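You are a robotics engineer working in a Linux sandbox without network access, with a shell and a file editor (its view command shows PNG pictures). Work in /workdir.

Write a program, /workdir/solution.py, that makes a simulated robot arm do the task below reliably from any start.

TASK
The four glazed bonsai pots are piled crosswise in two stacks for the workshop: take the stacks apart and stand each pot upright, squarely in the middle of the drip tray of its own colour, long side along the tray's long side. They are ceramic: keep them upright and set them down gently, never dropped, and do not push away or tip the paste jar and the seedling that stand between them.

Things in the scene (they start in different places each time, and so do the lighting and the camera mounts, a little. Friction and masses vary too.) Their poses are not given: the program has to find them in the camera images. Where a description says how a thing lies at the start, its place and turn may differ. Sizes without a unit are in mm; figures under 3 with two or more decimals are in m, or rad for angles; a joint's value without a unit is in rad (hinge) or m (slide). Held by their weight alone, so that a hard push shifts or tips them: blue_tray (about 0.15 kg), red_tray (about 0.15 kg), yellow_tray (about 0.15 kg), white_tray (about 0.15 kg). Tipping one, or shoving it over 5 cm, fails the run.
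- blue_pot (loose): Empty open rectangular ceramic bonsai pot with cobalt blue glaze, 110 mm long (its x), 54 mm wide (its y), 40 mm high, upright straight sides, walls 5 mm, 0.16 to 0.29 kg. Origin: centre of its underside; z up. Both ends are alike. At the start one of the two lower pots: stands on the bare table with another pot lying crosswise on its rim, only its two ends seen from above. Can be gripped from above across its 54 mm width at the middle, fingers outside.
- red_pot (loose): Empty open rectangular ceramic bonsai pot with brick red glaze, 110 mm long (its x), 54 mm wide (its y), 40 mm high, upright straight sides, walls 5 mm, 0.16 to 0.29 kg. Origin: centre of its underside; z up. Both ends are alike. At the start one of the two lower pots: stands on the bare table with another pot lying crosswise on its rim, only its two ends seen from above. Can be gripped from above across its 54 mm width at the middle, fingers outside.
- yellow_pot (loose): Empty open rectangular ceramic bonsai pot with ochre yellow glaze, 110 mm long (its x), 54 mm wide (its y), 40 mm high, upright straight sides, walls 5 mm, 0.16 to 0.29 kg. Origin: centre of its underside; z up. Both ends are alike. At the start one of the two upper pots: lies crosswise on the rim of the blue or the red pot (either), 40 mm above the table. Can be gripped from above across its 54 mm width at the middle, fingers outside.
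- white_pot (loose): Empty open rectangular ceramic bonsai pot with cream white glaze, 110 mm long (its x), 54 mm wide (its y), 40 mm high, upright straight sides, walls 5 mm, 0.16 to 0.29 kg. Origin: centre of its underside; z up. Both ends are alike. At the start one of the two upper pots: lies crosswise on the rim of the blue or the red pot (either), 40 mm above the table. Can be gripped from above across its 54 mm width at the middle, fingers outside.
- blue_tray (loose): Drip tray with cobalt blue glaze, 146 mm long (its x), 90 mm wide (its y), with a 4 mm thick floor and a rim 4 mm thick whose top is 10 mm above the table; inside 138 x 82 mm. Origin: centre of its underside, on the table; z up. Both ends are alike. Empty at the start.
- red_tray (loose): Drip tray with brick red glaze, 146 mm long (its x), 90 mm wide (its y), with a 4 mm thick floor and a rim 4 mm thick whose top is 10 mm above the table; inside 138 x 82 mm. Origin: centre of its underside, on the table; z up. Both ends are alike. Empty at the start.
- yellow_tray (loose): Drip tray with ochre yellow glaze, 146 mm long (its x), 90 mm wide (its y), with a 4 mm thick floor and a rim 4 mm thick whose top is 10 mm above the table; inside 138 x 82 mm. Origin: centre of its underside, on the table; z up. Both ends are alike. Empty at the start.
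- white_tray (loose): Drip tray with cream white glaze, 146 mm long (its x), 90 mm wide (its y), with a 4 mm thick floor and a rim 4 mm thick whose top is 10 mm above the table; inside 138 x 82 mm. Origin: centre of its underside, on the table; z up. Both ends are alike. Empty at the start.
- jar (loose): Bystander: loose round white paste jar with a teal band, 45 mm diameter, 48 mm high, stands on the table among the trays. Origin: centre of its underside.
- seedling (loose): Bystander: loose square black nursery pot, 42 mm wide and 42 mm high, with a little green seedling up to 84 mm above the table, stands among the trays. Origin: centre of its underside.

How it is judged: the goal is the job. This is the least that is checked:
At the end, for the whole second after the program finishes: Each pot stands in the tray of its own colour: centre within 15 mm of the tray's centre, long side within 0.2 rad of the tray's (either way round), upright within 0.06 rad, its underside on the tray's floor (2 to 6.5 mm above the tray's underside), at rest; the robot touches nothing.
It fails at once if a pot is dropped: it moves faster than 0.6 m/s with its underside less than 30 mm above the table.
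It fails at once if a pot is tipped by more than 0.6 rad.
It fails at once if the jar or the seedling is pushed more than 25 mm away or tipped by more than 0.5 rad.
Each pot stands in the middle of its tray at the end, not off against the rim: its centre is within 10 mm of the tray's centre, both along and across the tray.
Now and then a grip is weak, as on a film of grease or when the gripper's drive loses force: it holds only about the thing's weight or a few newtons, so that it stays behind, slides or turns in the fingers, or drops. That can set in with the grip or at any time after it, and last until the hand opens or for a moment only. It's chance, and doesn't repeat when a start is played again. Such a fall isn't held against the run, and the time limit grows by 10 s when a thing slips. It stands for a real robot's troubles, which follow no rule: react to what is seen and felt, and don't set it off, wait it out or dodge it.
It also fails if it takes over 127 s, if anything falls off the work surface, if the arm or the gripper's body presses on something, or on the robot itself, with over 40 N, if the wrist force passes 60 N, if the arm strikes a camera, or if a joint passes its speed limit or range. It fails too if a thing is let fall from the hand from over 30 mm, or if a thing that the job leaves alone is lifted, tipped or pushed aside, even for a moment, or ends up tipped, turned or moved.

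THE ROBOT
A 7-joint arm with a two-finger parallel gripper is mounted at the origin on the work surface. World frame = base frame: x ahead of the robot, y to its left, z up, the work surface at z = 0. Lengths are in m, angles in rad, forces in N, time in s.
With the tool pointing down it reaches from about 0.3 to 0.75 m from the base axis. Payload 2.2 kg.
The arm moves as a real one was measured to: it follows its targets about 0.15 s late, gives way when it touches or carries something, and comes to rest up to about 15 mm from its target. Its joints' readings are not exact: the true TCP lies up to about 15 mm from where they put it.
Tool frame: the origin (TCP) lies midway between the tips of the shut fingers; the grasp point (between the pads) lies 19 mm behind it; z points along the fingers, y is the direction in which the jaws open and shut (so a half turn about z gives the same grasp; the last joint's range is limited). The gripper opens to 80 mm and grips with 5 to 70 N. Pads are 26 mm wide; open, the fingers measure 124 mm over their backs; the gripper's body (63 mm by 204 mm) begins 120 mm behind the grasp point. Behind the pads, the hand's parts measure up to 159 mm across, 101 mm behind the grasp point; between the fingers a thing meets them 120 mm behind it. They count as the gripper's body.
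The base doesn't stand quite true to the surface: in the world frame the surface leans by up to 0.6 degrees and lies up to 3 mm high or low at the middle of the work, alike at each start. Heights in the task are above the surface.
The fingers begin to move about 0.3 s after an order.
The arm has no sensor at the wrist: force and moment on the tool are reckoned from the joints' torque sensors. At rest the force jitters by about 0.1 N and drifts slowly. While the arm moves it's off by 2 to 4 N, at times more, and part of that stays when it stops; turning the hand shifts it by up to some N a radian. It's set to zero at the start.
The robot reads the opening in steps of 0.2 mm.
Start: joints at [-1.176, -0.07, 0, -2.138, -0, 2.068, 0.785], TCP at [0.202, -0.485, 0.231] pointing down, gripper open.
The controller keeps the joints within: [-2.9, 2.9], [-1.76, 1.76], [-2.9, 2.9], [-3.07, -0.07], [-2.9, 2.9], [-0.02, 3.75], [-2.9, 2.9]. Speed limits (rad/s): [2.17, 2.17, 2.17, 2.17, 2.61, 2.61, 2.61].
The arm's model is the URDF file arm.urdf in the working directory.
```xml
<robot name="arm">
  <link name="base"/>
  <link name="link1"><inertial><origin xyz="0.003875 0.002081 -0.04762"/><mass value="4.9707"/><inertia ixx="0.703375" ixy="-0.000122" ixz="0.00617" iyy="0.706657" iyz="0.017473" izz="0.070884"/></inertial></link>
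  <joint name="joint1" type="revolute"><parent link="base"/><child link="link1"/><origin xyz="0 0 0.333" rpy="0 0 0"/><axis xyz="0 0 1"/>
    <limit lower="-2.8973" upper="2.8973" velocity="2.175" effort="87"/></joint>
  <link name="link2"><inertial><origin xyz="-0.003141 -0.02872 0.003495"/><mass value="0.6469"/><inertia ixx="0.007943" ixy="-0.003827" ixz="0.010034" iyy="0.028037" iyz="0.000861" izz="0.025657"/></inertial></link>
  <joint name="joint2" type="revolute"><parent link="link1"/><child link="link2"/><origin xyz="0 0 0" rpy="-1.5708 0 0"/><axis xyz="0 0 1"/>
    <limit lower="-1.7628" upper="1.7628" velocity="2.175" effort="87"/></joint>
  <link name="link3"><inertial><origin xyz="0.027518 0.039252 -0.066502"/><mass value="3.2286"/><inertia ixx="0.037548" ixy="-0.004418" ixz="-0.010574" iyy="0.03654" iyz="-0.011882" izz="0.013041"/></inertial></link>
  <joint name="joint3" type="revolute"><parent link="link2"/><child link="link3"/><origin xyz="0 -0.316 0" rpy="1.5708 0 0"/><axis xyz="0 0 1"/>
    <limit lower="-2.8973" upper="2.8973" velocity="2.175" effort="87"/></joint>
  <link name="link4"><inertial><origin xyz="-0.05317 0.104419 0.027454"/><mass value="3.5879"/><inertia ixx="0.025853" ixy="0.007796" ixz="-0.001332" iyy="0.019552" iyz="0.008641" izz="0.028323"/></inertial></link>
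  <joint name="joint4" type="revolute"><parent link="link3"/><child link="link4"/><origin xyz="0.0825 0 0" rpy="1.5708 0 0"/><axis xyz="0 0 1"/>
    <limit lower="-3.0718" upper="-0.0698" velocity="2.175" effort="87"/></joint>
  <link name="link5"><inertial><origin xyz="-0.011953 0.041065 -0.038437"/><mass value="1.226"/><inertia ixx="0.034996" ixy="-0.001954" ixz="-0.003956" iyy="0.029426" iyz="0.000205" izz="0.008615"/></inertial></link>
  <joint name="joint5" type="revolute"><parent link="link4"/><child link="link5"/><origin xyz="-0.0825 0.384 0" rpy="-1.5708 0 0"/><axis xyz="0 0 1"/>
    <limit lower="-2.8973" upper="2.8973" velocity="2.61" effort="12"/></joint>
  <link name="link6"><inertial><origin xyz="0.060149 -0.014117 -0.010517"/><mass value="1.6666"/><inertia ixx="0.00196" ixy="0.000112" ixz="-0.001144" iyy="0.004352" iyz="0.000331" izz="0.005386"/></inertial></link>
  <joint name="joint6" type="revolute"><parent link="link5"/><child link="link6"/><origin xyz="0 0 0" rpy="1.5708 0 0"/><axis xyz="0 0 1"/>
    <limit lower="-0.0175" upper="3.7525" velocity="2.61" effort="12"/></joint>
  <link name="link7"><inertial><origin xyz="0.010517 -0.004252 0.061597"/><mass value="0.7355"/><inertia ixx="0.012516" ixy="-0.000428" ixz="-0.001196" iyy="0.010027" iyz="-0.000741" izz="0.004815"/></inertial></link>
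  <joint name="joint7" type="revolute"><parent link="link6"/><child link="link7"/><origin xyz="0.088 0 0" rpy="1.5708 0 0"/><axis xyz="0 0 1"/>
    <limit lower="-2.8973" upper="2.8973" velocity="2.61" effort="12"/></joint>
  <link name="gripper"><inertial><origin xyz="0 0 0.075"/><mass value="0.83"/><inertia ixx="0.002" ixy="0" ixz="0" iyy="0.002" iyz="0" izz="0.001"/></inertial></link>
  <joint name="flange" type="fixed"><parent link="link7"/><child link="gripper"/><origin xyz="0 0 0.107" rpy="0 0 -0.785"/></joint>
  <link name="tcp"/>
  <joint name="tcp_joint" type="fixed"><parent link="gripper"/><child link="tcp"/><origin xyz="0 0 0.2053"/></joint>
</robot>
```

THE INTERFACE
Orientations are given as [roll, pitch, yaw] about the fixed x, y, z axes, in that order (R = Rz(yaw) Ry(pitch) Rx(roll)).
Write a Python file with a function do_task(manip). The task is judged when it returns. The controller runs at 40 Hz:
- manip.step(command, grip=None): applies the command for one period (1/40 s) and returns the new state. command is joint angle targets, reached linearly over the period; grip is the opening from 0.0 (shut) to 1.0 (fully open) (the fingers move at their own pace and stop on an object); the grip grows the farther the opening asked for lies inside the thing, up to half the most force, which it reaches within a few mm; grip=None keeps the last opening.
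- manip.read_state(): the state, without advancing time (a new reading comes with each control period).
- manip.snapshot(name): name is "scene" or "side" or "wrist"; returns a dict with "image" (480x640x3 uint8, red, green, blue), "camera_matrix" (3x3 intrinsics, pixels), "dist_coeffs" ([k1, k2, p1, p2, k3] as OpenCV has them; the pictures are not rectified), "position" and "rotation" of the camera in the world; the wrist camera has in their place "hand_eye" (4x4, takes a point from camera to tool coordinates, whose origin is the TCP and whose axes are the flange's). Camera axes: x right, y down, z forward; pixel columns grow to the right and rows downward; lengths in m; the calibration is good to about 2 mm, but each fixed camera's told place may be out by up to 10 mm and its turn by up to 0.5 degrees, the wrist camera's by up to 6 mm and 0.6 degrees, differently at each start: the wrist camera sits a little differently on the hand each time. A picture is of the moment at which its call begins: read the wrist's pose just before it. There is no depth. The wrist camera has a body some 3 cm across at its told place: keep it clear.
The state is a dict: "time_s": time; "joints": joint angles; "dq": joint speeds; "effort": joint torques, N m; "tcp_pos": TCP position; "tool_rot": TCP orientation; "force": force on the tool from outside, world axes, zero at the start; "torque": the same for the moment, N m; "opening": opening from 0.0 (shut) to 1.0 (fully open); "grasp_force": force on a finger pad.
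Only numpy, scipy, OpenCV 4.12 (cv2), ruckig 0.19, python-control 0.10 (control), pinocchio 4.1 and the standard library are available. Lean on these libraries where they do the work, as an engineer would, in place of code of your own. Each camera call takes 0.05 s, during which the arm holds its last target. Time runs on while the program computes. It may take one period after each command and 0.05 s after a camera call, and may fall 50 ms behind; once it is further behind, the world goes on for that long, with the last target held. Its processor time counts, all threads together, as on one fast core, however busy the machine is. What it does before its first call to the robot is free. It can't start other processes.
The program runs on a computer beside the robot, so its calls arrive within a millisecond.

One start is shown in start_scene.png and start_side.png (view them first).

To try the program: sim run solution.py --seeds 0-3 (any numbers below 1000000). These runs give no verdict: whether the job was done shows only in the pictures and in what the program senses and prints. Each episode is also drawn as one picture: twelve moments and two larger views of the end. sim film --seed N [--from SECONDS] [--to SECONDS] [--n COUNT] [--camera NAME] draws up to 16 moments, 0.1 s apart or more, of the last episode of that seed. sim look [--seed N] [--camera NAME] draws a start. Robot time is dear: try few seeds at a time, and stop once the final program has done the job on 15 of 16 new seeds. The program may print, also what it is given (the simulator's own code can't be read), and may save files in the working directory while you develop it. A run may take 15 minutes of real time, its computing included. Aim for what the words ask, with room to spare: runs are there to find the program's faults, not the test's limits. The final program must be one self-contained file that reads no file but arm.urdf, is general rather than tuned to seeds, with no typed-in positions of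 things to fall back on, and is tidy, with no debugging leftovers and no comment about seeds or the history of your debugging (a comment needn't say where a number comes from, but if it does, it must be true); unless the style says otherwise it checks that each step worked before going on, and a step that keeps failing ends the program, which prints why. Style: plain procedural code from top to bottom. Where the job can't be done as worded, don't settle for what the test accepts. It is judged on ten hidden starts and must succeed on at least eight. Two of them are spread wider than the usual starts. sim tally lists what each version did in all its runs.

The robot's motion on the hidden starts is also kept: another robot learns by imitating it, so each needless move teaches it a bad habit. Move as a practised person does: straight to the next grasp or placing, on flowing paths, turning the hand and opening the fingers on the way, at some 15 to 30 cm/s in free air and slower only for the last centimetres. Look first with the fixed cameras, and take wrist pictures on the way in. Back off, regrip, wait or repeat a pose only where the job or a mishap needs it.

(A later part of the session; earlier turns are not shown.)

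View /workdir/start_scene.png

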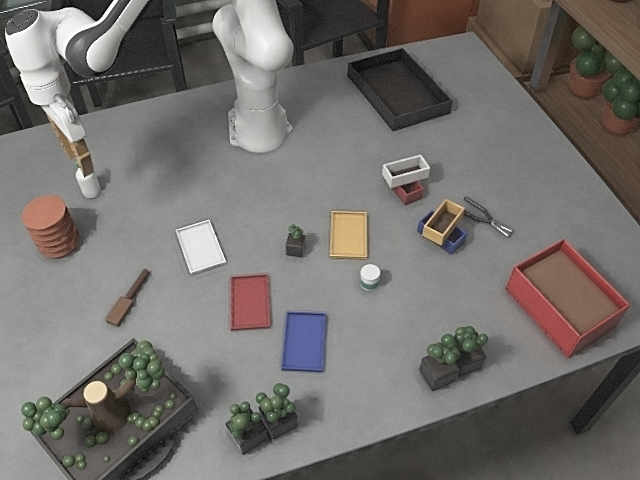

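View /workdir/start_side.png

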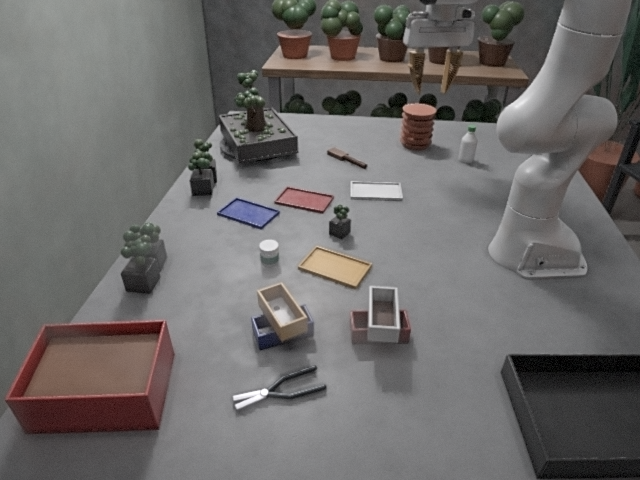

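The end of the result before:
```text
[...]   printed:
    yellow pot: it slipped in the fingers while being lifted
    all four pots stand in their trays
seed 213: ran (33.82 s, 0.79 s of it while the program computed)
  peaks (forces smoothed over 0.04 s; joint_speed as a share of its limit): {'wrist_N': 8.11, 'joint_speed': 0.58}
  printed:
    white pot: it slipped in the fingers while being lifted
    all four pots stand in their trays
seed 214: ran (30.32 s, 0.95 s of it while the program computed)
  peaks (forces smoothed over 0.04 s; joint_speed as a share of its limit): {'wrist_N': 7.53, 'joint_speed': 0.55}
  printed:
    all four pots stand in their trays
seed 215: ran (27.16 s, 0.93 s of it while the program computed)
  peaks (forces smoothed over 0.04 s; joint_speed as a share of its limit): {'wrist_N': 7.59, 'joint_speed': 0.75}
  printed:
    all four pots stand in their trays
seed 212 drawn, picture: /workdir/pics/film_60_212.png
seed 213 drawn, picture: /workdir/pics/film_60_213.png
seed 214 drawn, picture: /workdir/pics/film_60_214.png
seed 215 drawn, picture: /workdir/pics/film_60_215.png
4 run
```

View /workdir/pics/film_60_212.png

View /workdir/pics/film_60_213.png

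View /workdir/pics/film_60_214.png

View /workdir/pics/film_60_215.png

```bash
cd /workdir && cat solution.py
```

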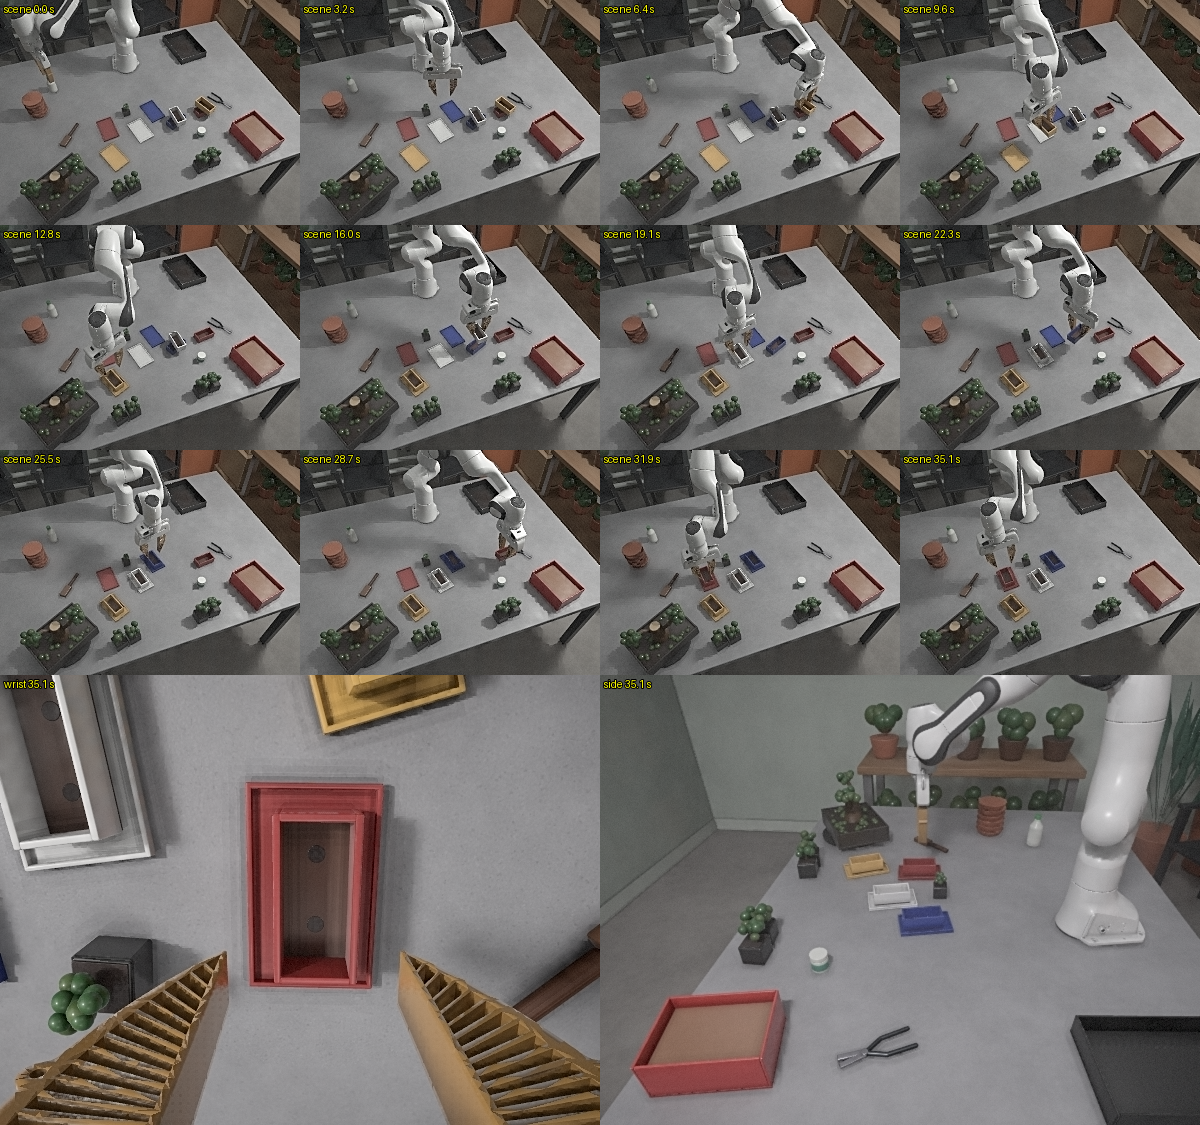

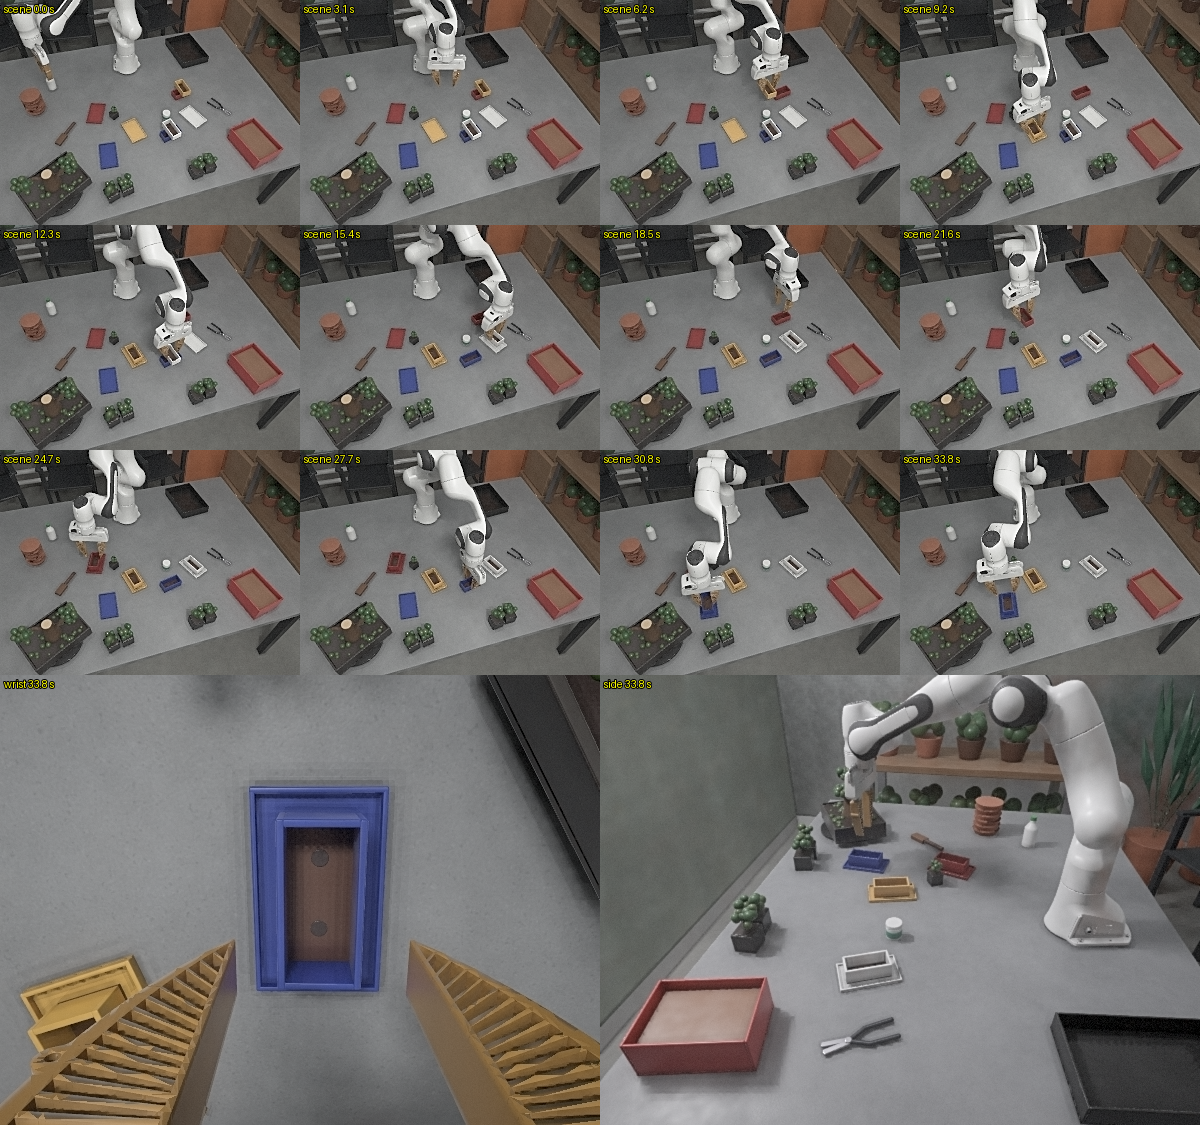

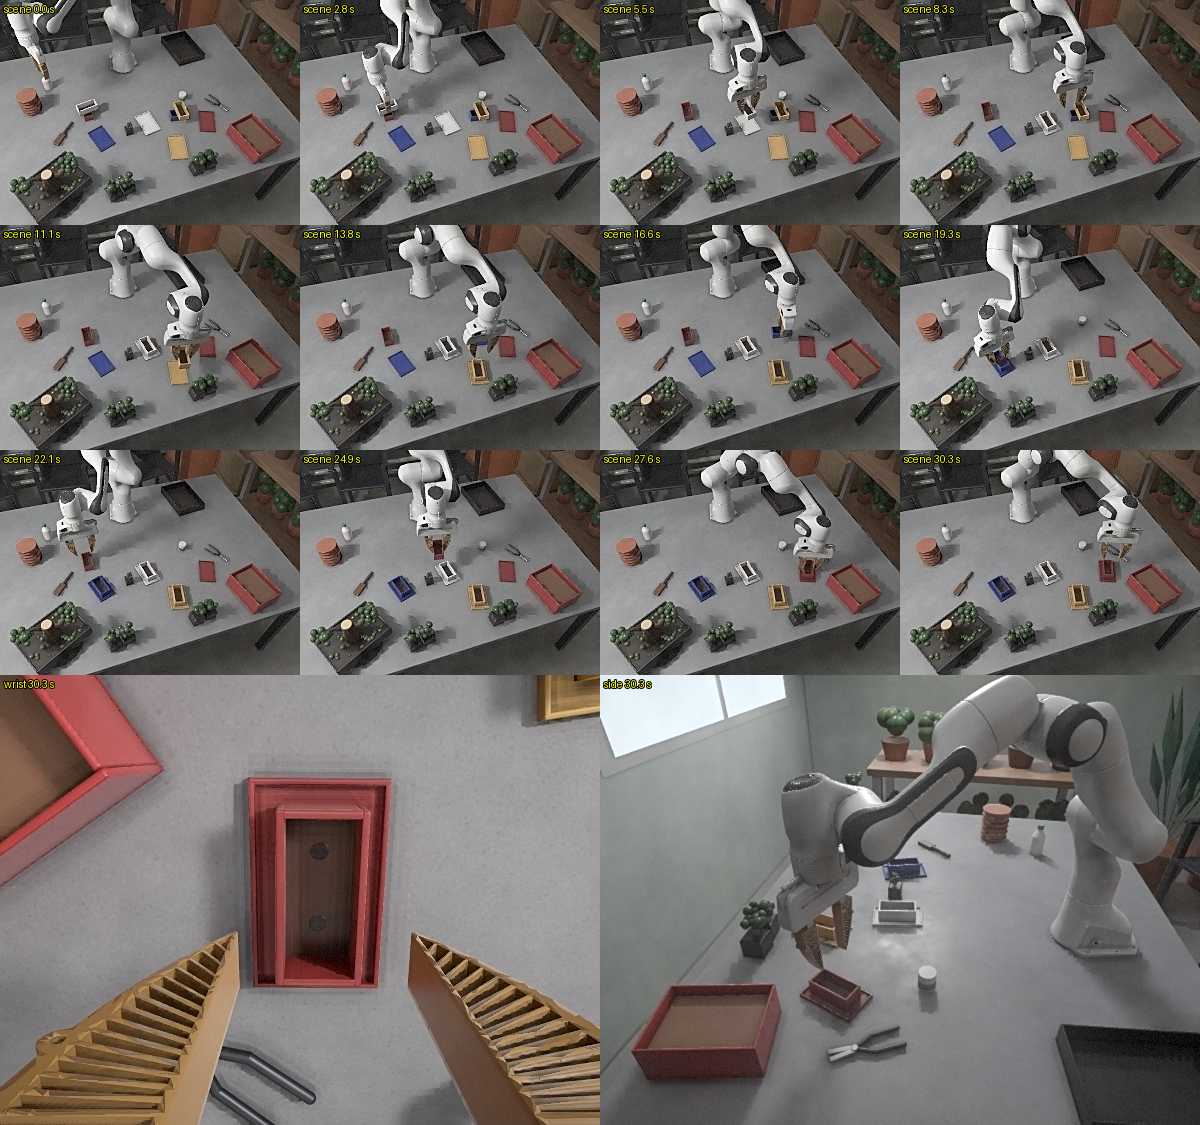

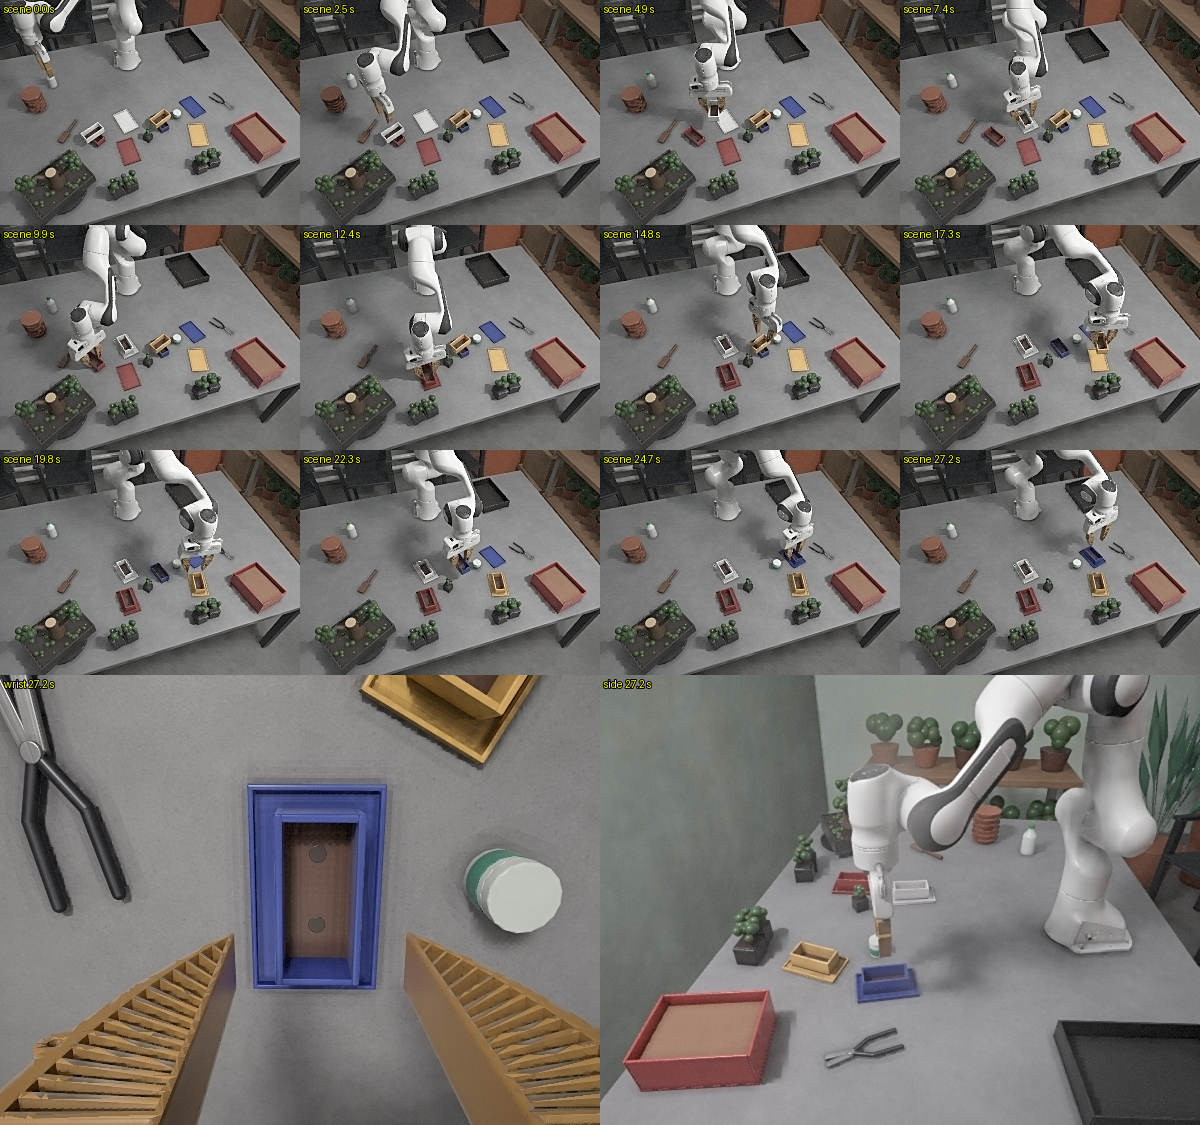

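```text
"""Takes the two stacks of bonsai pots apart and stands each pot in the tray of its colour.

The scene camera gives the layout. On the way in, the wrist camera measures the pot, or the held pot
and its tray, by fitting their edges, and the moving hand is steered to the result. Pots are set down by touch.
"""
import itertools

import cv2
import numpy as np
import pinocchio as pin
from ruckig import ControlInterface, InputParameter, Ruckig, RuckigError, Synchronization, Trajectory
from scipy.spatial.transform import Rotation

cv2.setNumThreads(1)

# Open boxes: half length, half width, height, wall thickness, floor thickness.
POT = (0.055, 0.027, 0.040, 0.005, 0.005)
TRAY = (0.073, 0.045, 0.010, 0.004, 0.004)
UPPER, LOWER = ("yellow", "white"), ("red", "blue")
HUES = {"red": -0.03, "yellow": 0.66, "blue": -2.2}
# Mixes of red, green and blue in which each glaze is bright, and the table, the pots' floors and other glazes are not.
MIXES = {"red": (1, -1.5, 0.5), "yellow": (0.2, 0.8, -1), "blue": (-0.5, -0.5, 1), "white": (0, 0.5, 0.5)}
WORK_CENTRE, WORK_RADIUS = (0.48, 0.0), 0.53

# How far a fit may move along x, y, z and turn about them.
FLAT = (0.01, 0.01, 1e-6, 1e-6, 1e-6, 0.1)
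UPRIGHT = (0.01, 0.01, 0.01, 1e-6, 1e-6, 0.1)
SWINGING = (0.01, 0.01, 0.01, 1e-6, 0.1, 0.1)
GOOD_FIT, SURE_FIT = 0.5, 0.62     # edge support that is accepted, and that needs no wider search

DT = 0.025
TALLEST = 0.084             # the seedling
CLEAR = TALLEST + 0.016     # below this the fingertips or the held pot only move straight up or down
ARCH = 0.032                # room above that for rounding the corners
CRUISE = CLEAR + ARCH
LOOKOUT = 0.18              # height from which a stray pot is searched for
TIP_HEIGHT = 0.012          # fingertips above the underside of a gripped pot
OPEN, SHUT = 0.074, 0.044
STROKE = 0.080
SPEED, RISE_SPEED, SINK_SPEED, TOUCH_SPEED, TURN_SPEED = 0.27, 0.21, 0.18, 0.03, 1.4
ACCEL, JERK = 0.8, 5.0
KEEP_OUT = 0.29             # paths bend round the base outside this radius
CENTRED, SQUARE = 0.007, 0.12  # offset and turn beyond which a pot is placed again
ATTEMPTS = 5
FELL, UNSEEN = "it fell out of the fingers", "the wrist camera does not show it standing upright"

# The arm follows its targets after a delay, like springs and dampers in the joints and at the flange, with dry
# friction. The figures were fitted to logged motion.
JOINT_STIFFNESS = np.diag([31, 25, 41, 17, 33, 30, 9])
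JOINT_DAMPING = np.diag([4.6, 5.4, 4.5, 5.2, 2.6, 2.5, 0.95])
FLANGE_STIFFNESS = np.diag([700, 700, 700, 14, 14, 14])
FLANGE_DAMPING = np.diag([34, 34, 34, 2.2, 2.2, 2.2])
FRICTION = np.array([1.0, 1.35, 1.0, 0.6, 1.0, 1.0, 0.38])
DELAY = 0.065

MODEL = pin.buildModelFromUrdf("arm.urdf")
DATA = MODEL.createData()
TCP, FLANGE = MODEL.getFrameId("tcp"), MODEL.getFrameId("gripper")
DOWN = np.diag([1.0, -1.0, -1.0, 1.0])
UNDISTORT_MAPS = {}


# ---------------------------------------------------------------- geometry

def frame(pos, yaw=0.0):
    c, s = np.cos(yaw), np.sin(yaw)
    return np.array([[c, -s, 0, pos[0]], [s, c, 0, pos[1]], [0, 0, 1, pos[2]], [0, 0, 0, 1.0]])


def rpy_frame(pos, rpy):
    T = frame(pos)
    T[:3, :3] = Rotation.from_euler("xyz", rpy).as_matrix()
    return T


def moved(T, twist):
    step = frame(twist[:3])
    step[:3, :3] = pin.exp3(np.array(twist[3:], float))
    return T @ step


def apply(T, points):
    return points @ T[:3, :3].T + T[:3, 3]


def yaw_of(T):
    return np.arctan2(T[1, 0], T[0, 0])


def tilt_of(T):
    return np.arccos(min(abs(T[2, 2]), 1.0))


def half_turn_wrap(angle):
    return (angle + np.pi / 2) % np.pi - np.pi / 2


def facing(T, yaw):
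    """The same box with whichever end lies nearer to the given heading as its front."""
    return T if np.cos(yaw_of(T) - yaw) >= 0 else T @ frame((0, 0, 0), np.pi)


def leaned(pot, roll, pitch):
    """The pot tilted about the middle of its rim."""
    return moved(pot @ frame((0, 0, POT[2])), (0, 0, 0, roll, pitch, 0)) @ frame((0, 0, -POT[2]))


def gap(A, B):
    return np.linalg.norm(A[:2, 3] - B[:2, 3])


# ---------------------------------------------------------------- pictures

def make_view(name, shot, camera):
    K = np.asarray(shot["camera_matrix"], float)
    if name not in UNDISTORT_MAPS:
        UNDISTORT_MAPS[name] = cv2.initUndistortRectifyMap(
            K, np.asarray(shot["dist_coeffs"], float), None, K, (640, 480), cv2.CV_32FC1)
    image = cv2.remap(shot["image"], *UNDISTORT_MAPS[name], cv2.INTER_LINEAR, borderMode=cv2.BORDER_REPLICATE)
    return {"image": image.astype(np.float32), "K": K, "camera": camera,
            "P": K @ np.linalg.inv(camera)[:3], "hidden": np.zeros((480, 640), np.uint8), "glaze": None}


def fixed_view(rig, name):
    shot = rig["manip"].snapshot(name)
    return make_view(name, shot, rpy_frame(shot["position"], shot["rotation"]))


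def wrist_view(rig, colour):
    """A wrist picture for fitting things of one glaze, the fingers masked out, and the tool's pose in it."""
    state = rig["manip"].read_state()
    shot = rig["manip"].snapshot("wrist")
    rig["looked"] = state["time_s"]
    tool = rpy_frame(state["tcp_pos"], state["tool_rot"])
    view = make_view("wrist", shot, tool @ shot["hand_eye"])
    pad = state["opening"] * STROKE / 2
    wedge = ((pad, 0.002), (pad + 0.004, 0.002), (pad, -0.1), (pad + 0.036, -0.1))
    for side in (-1, 1):
        hide(view, apply(tool, np.array([[x, side * y, z] for x in (-0.013, 0.013) for y, z in wedge])), 5)
    return dict(view, glaze=colour), tool


def project(view, points):
    h = points @ view["P"][:, :3].T + view["P"][:, 3]
    return h[..., :2] / np.maximum(h[..., 2:], 1e-3)


def hide(view, corners, margin):
    hull = cv2.convexHull(np.clip(project(view, corners), -5000, 5000).astype(np.int32))
    cv2.fillConvexPoly(view["hidden"], hull, 1)
    cv2.polylines(view["hidden"], [hull], True, 1, 2 * margin)


def behind(view, pot, margin):
    """The view with what the pot covers masked out."""
    view = dict(view, hidden=view["hidden"].copy())
    a, b, h = POT[:3]
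    hide(view, apply(pot, np.array(list(itertools.product((-a, a), (-b, b), (0, h))))), margin)
    return view


def colour_map(image, colour):
    """How much each pixel looks like the glaze, from 0 to 1. White is told by being brighter than its surroundings."""
    grey = np.median(image[::8, ::8].reshape(-1, 3), axis=0)
    r, g, b = cv2.split(cv2.GaussianBlur(image, (0, 0), 0.7) * (grey.mean() / grey))
    level = (r + g + b) / 3 + 10
    u, v = (r - (g + b) / 2) / level, 0.866 * (g - b) / level
    chroma = np.hypot(u, v)
    if colour == "white":
        small = cv2.resize(np.clip(level, 0, 255).astype(np.uint8), (160, 120), interpolation=cv2.INTER_AREA)
        around = cv2.resize(cv2.medianBlur(small, 25), (640, 480)).astype(np.float32)
        return np.clip((level / (around + 1) - 1) / 0.2, 0, 1) * np.clip((0.2 - chroma) / 0.1, 0, 1)
    off = np.abs((np.arctan2(v, u) - HUES[colour] + np.pi) % (2 * np.pi) - np.pi)
    return np.clip((chroma - 0.06) / 0.12, 0, 1) * np.clip((0.42 - off) / 0.2, 0, 1)


# ---------------------------------------------------------------- fitting a box to its edges

def edge_points(view, T, shape, spacing):
    """Points on the level edges that the camera can see, in the box's frame.

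    With them come the axis each edge runs along, and a weight whose sign tells on which side the glaze is brighter.
    """
    a, b, h, wall, floor = shape
    eye = apply(np.linalg.inv(T), view["camera"][:3, 3])
    rows = []
    for axis, side in itertools.product((0, 1), (-1, 1)):
        outside_seen = side * eye[1 - axis] > (b, a)[axis]
        edges = [(0, h, -0.5), (0, 0, -0.7)] if outside_seen else [(0, h, -1.0)]
        edges += [(wall, h, 0.8), (wall, floor, 0.8)] if shape == POT else [(wall, h, 0.6)]
        for inset, z, weight in edges:
            half = np.array([a, b]) - inset
            p = np.tile([0.0, 0.0, z, axis, side * weight], (int(2 * half[axis] / spacing), 1))
            p[:, axis] = np.linspace(-1, 1, len(p)) * (half[axis] - 0.004)
            p[:, 1 - axis] = side * half[1 - axis]
            if z == floor:
                at_rim = p[:, :2] + (eye[:2] - p[:, :2]) * (h - z) / (eye[2] - z)
                p = p[(np.abs(at_rim) < half).all(axis=1)]
            rows.append(p)
    rows = np.vstack(rows)
    px = np.round(project(view, apply(T, rows[:, :3]))).astype(int)
    seen = ((px >= 4) & (px < (636, 476))).all(axis=1)
    seen[seen] = view["hidden"][px[seen, 1], px[seen, 0]] == 0
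    return rows[seen, :3], rows[seen, 3].astype(int), rows[seen, 4]


def too_few(axes):
    return np.bincount(axes, minlength=2).min() < 4


def edge_profiles(view, T, points, axes, weights, reach):
    """Edge strength along a line across each point's edge, and how the edge shifts as the box moves and turns."""
    tiny, each = 1e-4, np.arange(len(points))
    px = project(view, apply(T, points))
    moves = [np.broadcast_to(e, points.shape) for e in np.eye(3)] + [np.cross(e, points) for e in np.eye(3)]
    flow = (project(view, apply(T, points + tiny * np.array(moves))) - px) / tiny
    along = flow[axes, each] / np.linalg.norm(flow[axes, each], axis=1, keepdims=True)
    across = along[:, ::-1] * (1, -1)
    across *= np.sign(weights * (across * flow[1 - axes, each]).sum(axis=1))[:, None]
    jacobian = np.einsum("knc,nc->nk", flow, across)
    half = int(np.ceil(np.abs(jacobian).dot(reach).max())) + 4
    line = px[:, None] + np.arange(-half - 3, half + 4)[:, None] * across[:, None]
    strip = sum(cv2.remap(view["image"], (line + slide * along[:, None]).astype(np.float32), None, cv2.INTER_LINEAR,
                          borderMode=cv2.BORDER_REPLICATE) for slide in (-1.5, 0, 1.5)) / 3
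    step, level = strip[:, 4:-2] - strip[:, 2:-4], strip[:, 3:-3] @ np.full(3, 1 / 3, np.float32)
    contrast = np.sqrt(np.einsum("nmc,nmc->nm", step, step)) / (level + 40)
    strength = contrast ** 2 / (contrast ** 2 + 0.12 ** 2) + 0.1 * np.minimum(contrast, 1)
    if view["glaze"]:
        # Shadows beside a rim have sharp edges too, so only those count where the glaze sets in on the right side.
        # Colour is more blurred than brightness and is compared over a longer span.
        glaze = strip @ np.float32(MIXES[view["glaze"]])
        change = glaze[:, 4:-2] - glaze[:, 2:-4] if view["glaze"] == "white" else glaze[:, 6:] - glaze[:, :-6]
        change = np.clip(change / (cv2.dilate(np.maximum(glaze, 0), np.ones((1, 7), np.uint8))[:, 3:-3] + 25), 0, 1)
        strength = 0.7 * strength * np.minimum(change / 0.1, 1) + 0.7 * change
    return strength, jacobian, half


def search_box(view, T, shape, slide, rise, turn):
    """The best pose on a grid around T. Long edges fix y and short edges fix x, so the two are searched apart."""
    points, axes, weights = edge_points(view, T, shape, 0.006)
    if too_few(axes):
        return T
    strength, jacobian, half = edge_profiles(view, T, points, axes, weights, (slide, slide, rise, 0, 0, turn))
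    eye = apply(np.linalg.inv(T), view["camera"][:3, 3])
    pixel = np.linalg.norm(eye) / view["K"][0, 0]
    slides = np.linspace(-slide, slide, 2 * int(np.ceil(min(slide / pixel, 24))) + 1)
    strength = cv2.GaussianBlur(strength * np.abs(weights, dtype=np.float32)[:, None], (7, 1),
                                max(0.5, 0.6 * (slides[1] - slides[0]) / pixel))
    twists = np.array([[*(eye / eye[2] * z), 0, 0, t]
                       for z in np.linspace(-rise, rise, 7 if rise else 1) for t in np.linspace(-turn, turn, 9)])
    total, shift = np.zeros(len(twists)), np.zeros_like(twists)
    for axis in (0, 1):
        own = np.flatnonzero(axes == axis)
        base = (twists @ jacobian[own].T + half + 0.5).astype(np.float32)
        index = (base[:, None] + np.outer(slides, jacobian[own, 1 - axis]).astype(np.float32)).astype(np.int32)
        score = strength.ravel()[np.clip(index, 0, 2 * half) + own * (2 * half + 1)].sum(axis=2)
        total += score.max(axis=1)
        shift[:, 1 - axis] = slides[score.argmax(axis=1)]
    return moved(T, (twists + shift)[total.argmax()])


def polish_box(view, T, shape, freedom):
    """Least-squares fit to the nearest edges. Returns how well the edges bear it out, and the pose."""
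    points, axes, weights = edge_points(view, T, shape, 0.004)
    if too_few(axes):
        return 0.0, T
    strength, jacobian, half = edge_profiles(view, T, points, axes, weights, np.zeros(6))
    steps, weights, twist = np.arange(-half, half + 1), np.abs(weights), np.zeros(6)
    for width in (1.6, 1.6, 1.6, 1.3, 1.3, 1.3, 1.0, 1.0):
        near = np.exp(-0.5 * ((steps - (jacobian @ twist)[:, None]) / width) ** 2)
        pull = near * strength ** 3 * weights[:, None]
        twist = np.linalg.solve(jacobian.T * pull.sum(axis=1) @ jacobian + np.diag(1 / np.square(freedom)),
                                jacobian.T @ (pull @ steps))
    found = (strength * (near > 0.5)).max(axis=1)
    along, across = (np.average(found[axes == axis], weights=weights[axes == axis]) for axis in (0, 1))
    return float(np.sqrt(along * across)), moved(T, twist)


def best(fits):
    return max(fits, key=lambda fit: fit[0])


def fit_near(view, T, shape, freedom=UPRIGHT):
    """Fits a box that is within a centimetre of T in a wrist picture."""
    return polish_box(view, search_box(view, T, shape, 0.009, 0 if freedom == FLAT else 0.009, 0.05), shape, freedom)


def fit_wide(view, T, shape):
    """Fits a box that may be some centimetres to the side of T in a wrist picture."""
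    T = search_box(view, T, shape, 0.036, 0, 0.12)
    return fit_near(view, search_box(view, T, shape, 0.018, 0, 0.08), shape)


def track(view, T, shape, sightings):
    """The box's pose in a wrist picture on the way in, or None if it can't be made out."""
    support, fitted = fit_near(view, T, shape) if sightings >= 2 else (0.0, T)
    if support < SURE_FIT:
        support, fitted = best([(support, fitted), fit_wide(view, T, shape)])
    return fitted if support >= GOOD_FIT else None


def at_height(view, T, z):
    """The pose slid along the camera's line of sight to height z."""
    ray = T[:3, 3] - view["camera"][:3, 3]
    return frame(ray * (z - T[2, 3]) / ray[2]) @ T


def fit_far(view, T, shape, slide=0.006):
    """Fits a box of known height in a fixed camera's picture."""
    return polish_box(view, search_box(view, T, shape, slide, 0, 0.08), shape, FLAT)


# ---------------------------------------------------------------- finding things

def rim_candidates(view, shape, z, tints, centre, radius):
    """Slides the rim's outline, at every turn, over the plane it lies in. Returns likely poses for each colour."""
    cell, border = 0.0035, 26
    n = int(radius / cell) + border
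    a, b = (shape[0] - shape[3] / 2) / cell, (shape[1] - shape[3] / 2) / cell
    grid = np.array([[cell, 0, -n * cell], [0, cell, -n * cell], [0, 0, shape[2]], [0, 0, 1]])
    size, flags = (2 * n + 1, 2 * n + 1), cv2.INTER_LINEAR | cv2.WARP_INVERSE_MAP
< truncated lines 322-601 >
...sed = rig["pose"][2] - DELAY * rig["path"][1, 2] >= z
        steer(rig, goal, picture_next=passed)
        if rig["held"] is not None and not grip_firm(rig):
            return False
    return True


def opening(rig):
    return rig["state"]["opening"] * STROKE


def pot_lost(rig):
    return opening(rig) < SHUT + 0.004


def grip_firm(rig):
    return rig["state"]["grasp_force"] > 20 and abs(opening(rig) - 2 * POT[1]) < 0.006


def open_hand(rig):
    rig["grip"], rig["held"] = OPEN, None
    if not rest_until(rig, lambda: opening(rig) > OPEN - 0.010, 2.0):
        raise RuntimeError("the gripper does not open")


def close_hand(rig):
    """Shuts the fingers on the pot, once more if the grip feels weak. Returns whether it is firm."""
    for _ in range(2):
        rig["grip"] = SHUT
        if rest_until(rig, lambda: grip_firm(rig), 0.9):
            return True
        open_hand(rig)
    return False


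def fly_in(rig, goal, look, hang, last_look):
    """Rises, crosses and comes down over the goal in one flowing move, which look() corrects on the way.

    look() returns a better goal or None. hang is how far the load reaches below the fingertips. The move ends,
    still under way, when the hand is lined up and less than last_look above the goal; it returns the goal then,
    or None if the goal was not seen or the pot was lost.
    """
    start, sightings, waited = rig["pose"].copy(), 0, 0.0
    crossing = arriving = np.linalg.norm(goal[:2] - start[:2]) < 0.012 and abs(goal[5] - start[5]) < 0.1
    ceiling = start[2] if arriving else np.inf      # a hand that is over the goal already need not rise
    time_left, rig["looked"] = (0.0 if arriving else np.inf), -1.0
    while waited < 3.0:
        clear = CLEAR + rig["table"] + hang()
        crossing = crossing or rig["pose"][2] + 0.22 * rig["path"][1, 2] > clear
        arriving = arriving or time_left < 0.42
        off = rig["pose"] - goal
        funnel = 0.002 + 0.25 * max(off[2] - 0.03, 0)
        lined_up = sightings >= 2 and np.linalg.norm(off[:2]) < funnel and rig["on_track"]
        last = lined_up and off[2] < last_look
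        since_picture = rig["state"]["time_s"] - rig["looked"]
        if last and since_picture < 0.15:
            return goal
        if time_left > 0.45:
            ceiling = np.inf
        if not arriving:
            z = clear + ARCH
            speed = SINK_SPEED / 3 if rig["pose"][2] > z + 0.004 else RISE_SPEED
        elif not sightings or time_left > 0.45:
            z, speed = max(clear, goal[2] + 0.045), SINK_SPEED
        else:
            z, speed = (goal[2] if lined_up else goal[2] + 0.038), SINK_SPEED
        picture = last or (arriving or time_left < 0.8) and since_picture > 0.27
        remaining, _ = steer(rig, with_height(goal if crossing else start, min(z, ceiling)), speed, picture)
        if rig["held"] is not None and pot_lost(rig):
            return None
        time_left = remaining if crossing else np.inf
        waited += DT * arriving
        better = look(sightings) if picture else None
        if better is not None:
            goal, sightings = better, sightings + 1
    return None


# ---------------------------------------------------------------- picking and placing
# The world holds the poses of "pots" and "trays" by colour, the pot "under" each upper one that is still on its stack,
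# and the "untouched" pots.

def choose_headings(rig, pot, tray):
    """The hand's yaw at the pot and at the tray that needs the least turning within the last joint's range."""
    def choices(T):
        middle = np.arctan2(T[1, 3], T[0, 3]) + np.pi / 4
        yaws = half_turn_wrap(yaw_of(T)) + np.pi * np.arange(-2, 3)
        return yaws[np.abs(yaws - middle) < 2.45]
    return min(itertools.product(choices(pot), choices(tray)),
               key=lambda yaws: abs(yaws[0] - rig["pose"][5]) + 1.2 * abs(yaws[1] - yaws[0]))


def pick(rig, world, colour, yaw):
    """Grips the pot across its middle and starts to lift it. Returns what went wrong, or None."""
    pots, views = world["pots"], []

    def grasp_pose():
        T = pots[colour]
        return np.array([*apply(T, np.array([0, 0, TIP_HEIGHT])), 0, 0, yaw + half_turn_wrap(yaw_of(T) - yaw)])

    def look(sightings):
        view, _ = wrist_view(rig, colour)
        T = track(view, pots[colour], POT, sightings)
        if T is None:
            return None
        pots[colour] = T
        views.append(view)
        return grasp_pose()

    goal = fly_in(rig, grasp_pose(), look, lambda: 0.0, 0.055)
    if goal is None:
        return UNSEEN
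    load, time_left = np.median(rig["loads"]), np.inf
    while time_left > DT:
        time_left = max(steer(rig, goal, SINK_SPEED))
        if rig["state"]["force"][2] - load > 12:
            restart_path(rig)
            rig["grip"] = OPEN
            move_to(rig, with_height(rig["pose"], goal[2] + 0.05))
            return "the fingers met something on the way down"
        if time_left < 0.25:
            rig["grip"] = SHUT

    lower = world["under"].pop(colour, None)
    if colour in world["untouched"]:
        world["untouched"].remove(colour)
        rig["table"] = pots[colour][2, 3] - (POT[2] if lower else 0)
    if lower:
        pots[lower] = refit_lower_pot(dict(views[-1], glaze=lower), pots[colour], pots[lower])
    if not close_hand(rig):
        return "the grip is not firm"
    held = np.linalg.inv(tool_frame(rig["pose"])) @ facing(pots[colour], yaw)
    rig["held"] = moved(frame((held[0, 3], 0, held[2, 3])) @ DOWN, (0, 0, 0, 0, np.arcsin(held[2, 0]), 0))
    return lift(rig, colour)


def lift(rig, colour):
    """Lifts, checks that the pot comes along, and puts it back if it slips. Returns what went wrong, or None."""
    start, depth = rig["pose"].copy(), rig["held"][2, 3]
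    if rise_for_picture(rig, with_height(start, CRUISE + rig["table"] + TIP_HEIGHT), start[2] + 0.014):
        measure_held(rig, *wrist_view(rig, colour), 0)
        if rig["held"][2, 3] - depth < 0.008:
            return None
    if rig["pose"][2] < start[2] + 0.02:
        rest_until(rig, lambda: False, 0.2)     # stop short, with the pot still between the fingers
    else:
        halt(rig)
    if not pot_lost(rig):
        measure_held(rig, *wrist_view(rig, colour), 0)
        resting = start[2] + max(rig["held"][2, 3] - depth, 0)
        if rig["pose"][2] > resting + 0.002:
            touch_down(rig, with_height(start, resting), 0.002)
    open_hand(rig)
    return "it slipped in the fingers while being lifted"


def touch_down(rig, goal, overrun, look=None):
    """Lowers the pot, slowly for the last centimetre, until it rests on something. Returns whether that was felt.

    look(), if given, makes a last sideways correction from close by.
    """
    speed, felt, load = SINK_SPEED, 0, np.median(rig["loads"])
    while felt < 2:
        above, before = rig["pose"][2] - goal[2], rig["state"]["tcp_pos"][2]
        if above < 0.011 + braking_distance(rig):
            speed = TOUCH_SPEED
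        picture = look is not None and above < 0.022
        steer(rig, with_height(goal, goal[2] - 0.05), speed, picture)
        if pot_lost(rig) or above < -overrun:
            return False
        stalled = before - rig["state"]["tcp_pos"][2] < 0.4 * TOUCH_SPEED * DT
        felt = felt + 1 if stalled and rig["state"]["force"][2] - load > 3.5 else 0
        if picture:
            better, look = look(2), None
            if better is not None and np.linalg.norm(better[:2] - goal[:2]) < 0.01:
                goal = with_height(better, goal[2])
    return True


def place(rig, world, colour, yaw):
    """Carries the held pot to its tray, sets it down and lets go. Returns what went wrong, or None."""
    trays = world["trays"]

    def release_pose():
        held = rig["held"]
        if tilt_of(held) < 0.06:
            held = frame(held[:3, 3], yaw_of(held)) @ DOWN
        return hand_pose(facing(trays[colour], yaw) @ frame((0, 0, TRAY[4])) @ np.linalg.inv(held), yaw)

    def hang():
        return rig["held"][2, 3] + POT[0] * abs(rig["held"][2, 0])

    def look(sightings):
        view, tool = wrist_view(rig, colour)
        measure_held(rig, view, tool, 0.0035)
        view = behind(view, tool @ rig["held"], 4)
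        z = np.clip(trays[colour][2, 3], rig["table"] - 0.005, rig["table"] + 0.005)
        T = track(view, at_height(view, trays[colour], z), TRAY, sightings)
        if T is None:
            return None
        trays[colour] = T
        return release_pose()

    goal = fly_in(rig, release_pose(), look, hang, 0.062)
    landed = goal is not None and touch_down(rig, goal, 0.025, look)
    under_hand = tool_frame(measured_pose(rig)) @ rig["held"]
    world["pots"][colour] = frame((*under_hand[:2, 3], trays[colour][2, 3] + TRAY[4]), yaw_of(under_hand))
    if pot_lost(rig):
        rig["grip"], rig["held"] = OPEN, None
        move_to(rig, np.array([*under_hand[:2, 3], LOOKOUT + rig["table"], 0, 0, rig["pose"][5]]))
        return FELL
    if not landed:
        halt(rig)
        reason = "can't be lined up with its tray" if goal is None else "meets no tray on the way down"
        raise RuntimeError(f"the held {colour} pot {reason}")
    open_hand(rig)
    return withdraw(rig, world, colour)


def seated(view, world, colour):
    """Whether the picture shows the pot standing squarely in the middle of its tray."""
    tray = world["trays"][colour]
    pot = frame((*world["pots"][colour][:2, 3], tray[2, 3] + TRAY[4]), yaw_of(world["pots"][colour]))
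    if gap(pot, tray) > 0.03:
        return False
    pot_support, pot = fit_near(view, pot, POT, FLAT)
    tray_support, tray = fit_near(behind(view, pot, 4), tray, TRAY, FLAT)
    offset = np.linalg.inv(tray) @ pot
    # A pot shows fewer edges against a tray of its own colour.
    return (pot_support >= 0.8 * GOOD_FIT and tray_support >= GOOD_FIT and np.abs(offset[:2, 3]).max() < CENTRED
            and abs(half_turn_wrap(yaw_of(offset))) < SQUARE)


def withdraw(rig, world, colour):
    """Starts upward and checks on the way how the pot stands. Returns what is wrong, or None."""
    start = rig["pose"].copy()
    for height in (0.03, 0.055, 0.08):
        rise_for_picture(rig, with_height(start, max(CRUISE + rig["table"], start[2] + 0.1)), start[2] + height)
        if seated(wrist_view(rig, colour)[0], world, colour):
            return None
    halt(rig, CRUISE + rig["table"])
    return "it does not stand in the middle of its tray"


def search_below(rig, pots, view, tool, colour):
    """Searches a wrist picture for a stray pot, on the surface or on another pot, level or leaning."""
    tints, fits = {colour: colour_map(view["image"], colour)}, []
    for base in [None] + [T for other, T in pots.items() if other != colour and gap(T, tool) < 0.2]:
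        z = rig["table"] + 0.002 if base is None else base[2, 3] + POT[2]
        centre, radius = (tool, 0.2) if base is None else (base, 0.05)
        for T in rim_candidates(view, POT, z, tints, centre[:2, 3], radius)[colour][:3]:
            fits.append(with_tint(view, tints[colour], POT, fit_wide(view, T, POT)))
    level = best(fits)
    leans = ((0.09, 0), (-0.09, 0), (0.18, 0), (-0.18, 0), (0, 0.1), (0, -0.1), (0, 0.35), (0, -0.35))
    leaning = best(with_tint(view, tints[colour], POT, fit_near(view, leaned(level[1], *lean), POT)) for lean in leans)
    return leaning if leaning[0] > level[0] + 0.06 else level


def find_again(rig, world, colour):
    """Locates a pot after a mishap, the hand being at rest. Returns whether it stands in its tray as it should.

    It is looked for where it was last, then all round from above, then with the fixed cameras.
    """
    pots = world["pots"]
    view, tool = wrist_view(rig, colour)
    score, T = fit_near(view, pots[colour], POT)
    if score < 0.7:
        if rig["pose"][2] < LOOKOUT + rig["table"] - 0.01:
            halt(rig, LOOKOUT + rig["table"])
            view, tool = wrist_view(rig, colour)
        score, T = search_below(rig, pots, view, tool, colour)
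    if score < GOOD_FIT:
        views = [fixed_view(rig, name) for name in ("scene", "side")]
        score, T = best(find_boxes(v, POT, 0.0, {colour: colour_map(v["image"], colour)})[colour] for v in views)
        score *= 0.7    # plain edges fit more readily than those of one glaze
    if score < GOOD_FIT:
        raise RuntimeError(f"no camera shows the {colour} pot standing upright")
    pots[colour] = T
    restart_path(rig)
    return tilt_of(T) < 0.05 and seated(view, world, colour)


def put_in_tray(rig, world, colour):
    """Moves one pot to its tray, trying again after a mishap. Returns the places where it fell on the way."""
    falls, troubles = [], []
    for _ in range(ATTEMPTS):
        pick_yaw, place_yaw = choose_headings(rig, world["pots"][colour], world["trays"][colour])
        trouble = pick(rig, world, colour, pick_yaw) or place(rig, world, colour, place_yaw)
        if trouble is None:
            return falls
        print(f"{colour} pot: {trouble}")
        troubles.append(trouble)
        world["untouched"].discard(colour)
        if troubles.count(UNSEEN) == 2:
            break
        in_place = find_again(rig, world, colour)
        if trouble == FELL:
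            falls.append(world["pots"][colour])
        if in_place:
            return falls
    raise RuntimeError(f"the {colour} pot is not in its tray after {len(troubles)} attempts: {troubles[-1]}")


def still_seated(rig, world, colour):
    """Goes over a placed pot that a falling one may have struck, and checks it."""
    pot = world["pots"][colour]
    yaw, _ = choose_headings(rig, pot, pot)
    halt(rig, CRUISE + rig["table"])
    move_to(rig, np.array([*pot[:2, 3], CRUISE + rig["table"], 0, 0, yaw]))
    return find_again(rig, world, colour)


def shortest_order(rig, world):
    """The order with the least empty travel in which each upper pot comes before the one under it."""
    def travel(order):
        starts = [frame(rig["pose"][:3])] + [world["trays"][colour] for colour in order[:-1]]
        return sum(gap(start, world["pots"][colour]) for start, colour in zip(starts, order))
    return min((order for order in itertools.permutations(world["pots"])
                if all(order.index(top) < order.index(low) for top, low in world["under"].items())), key=travel)


def do_task(manip):
    rig = make_rig(manip)
    try:
        world = survey(rig)
        restart_path(rig)
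        placed = []
        for colour in shortest_order(rig, world):
            falls = put_in_tray(rig, world, colour)
            for other in placed:
                struck = any(gap(fall, world["pots"][other]) < 0.12 for fall in falls)
                if struck and not still_seated(rig, world, other):
                    put_in_tray(rig, world, other)
            placed.append(colour)
        halt(rig, CRUISE + rig["table"])
        print("all four pots stand in their trays")
    except RuntimeError as reason:
        print(f"stopped: {reason}")
```

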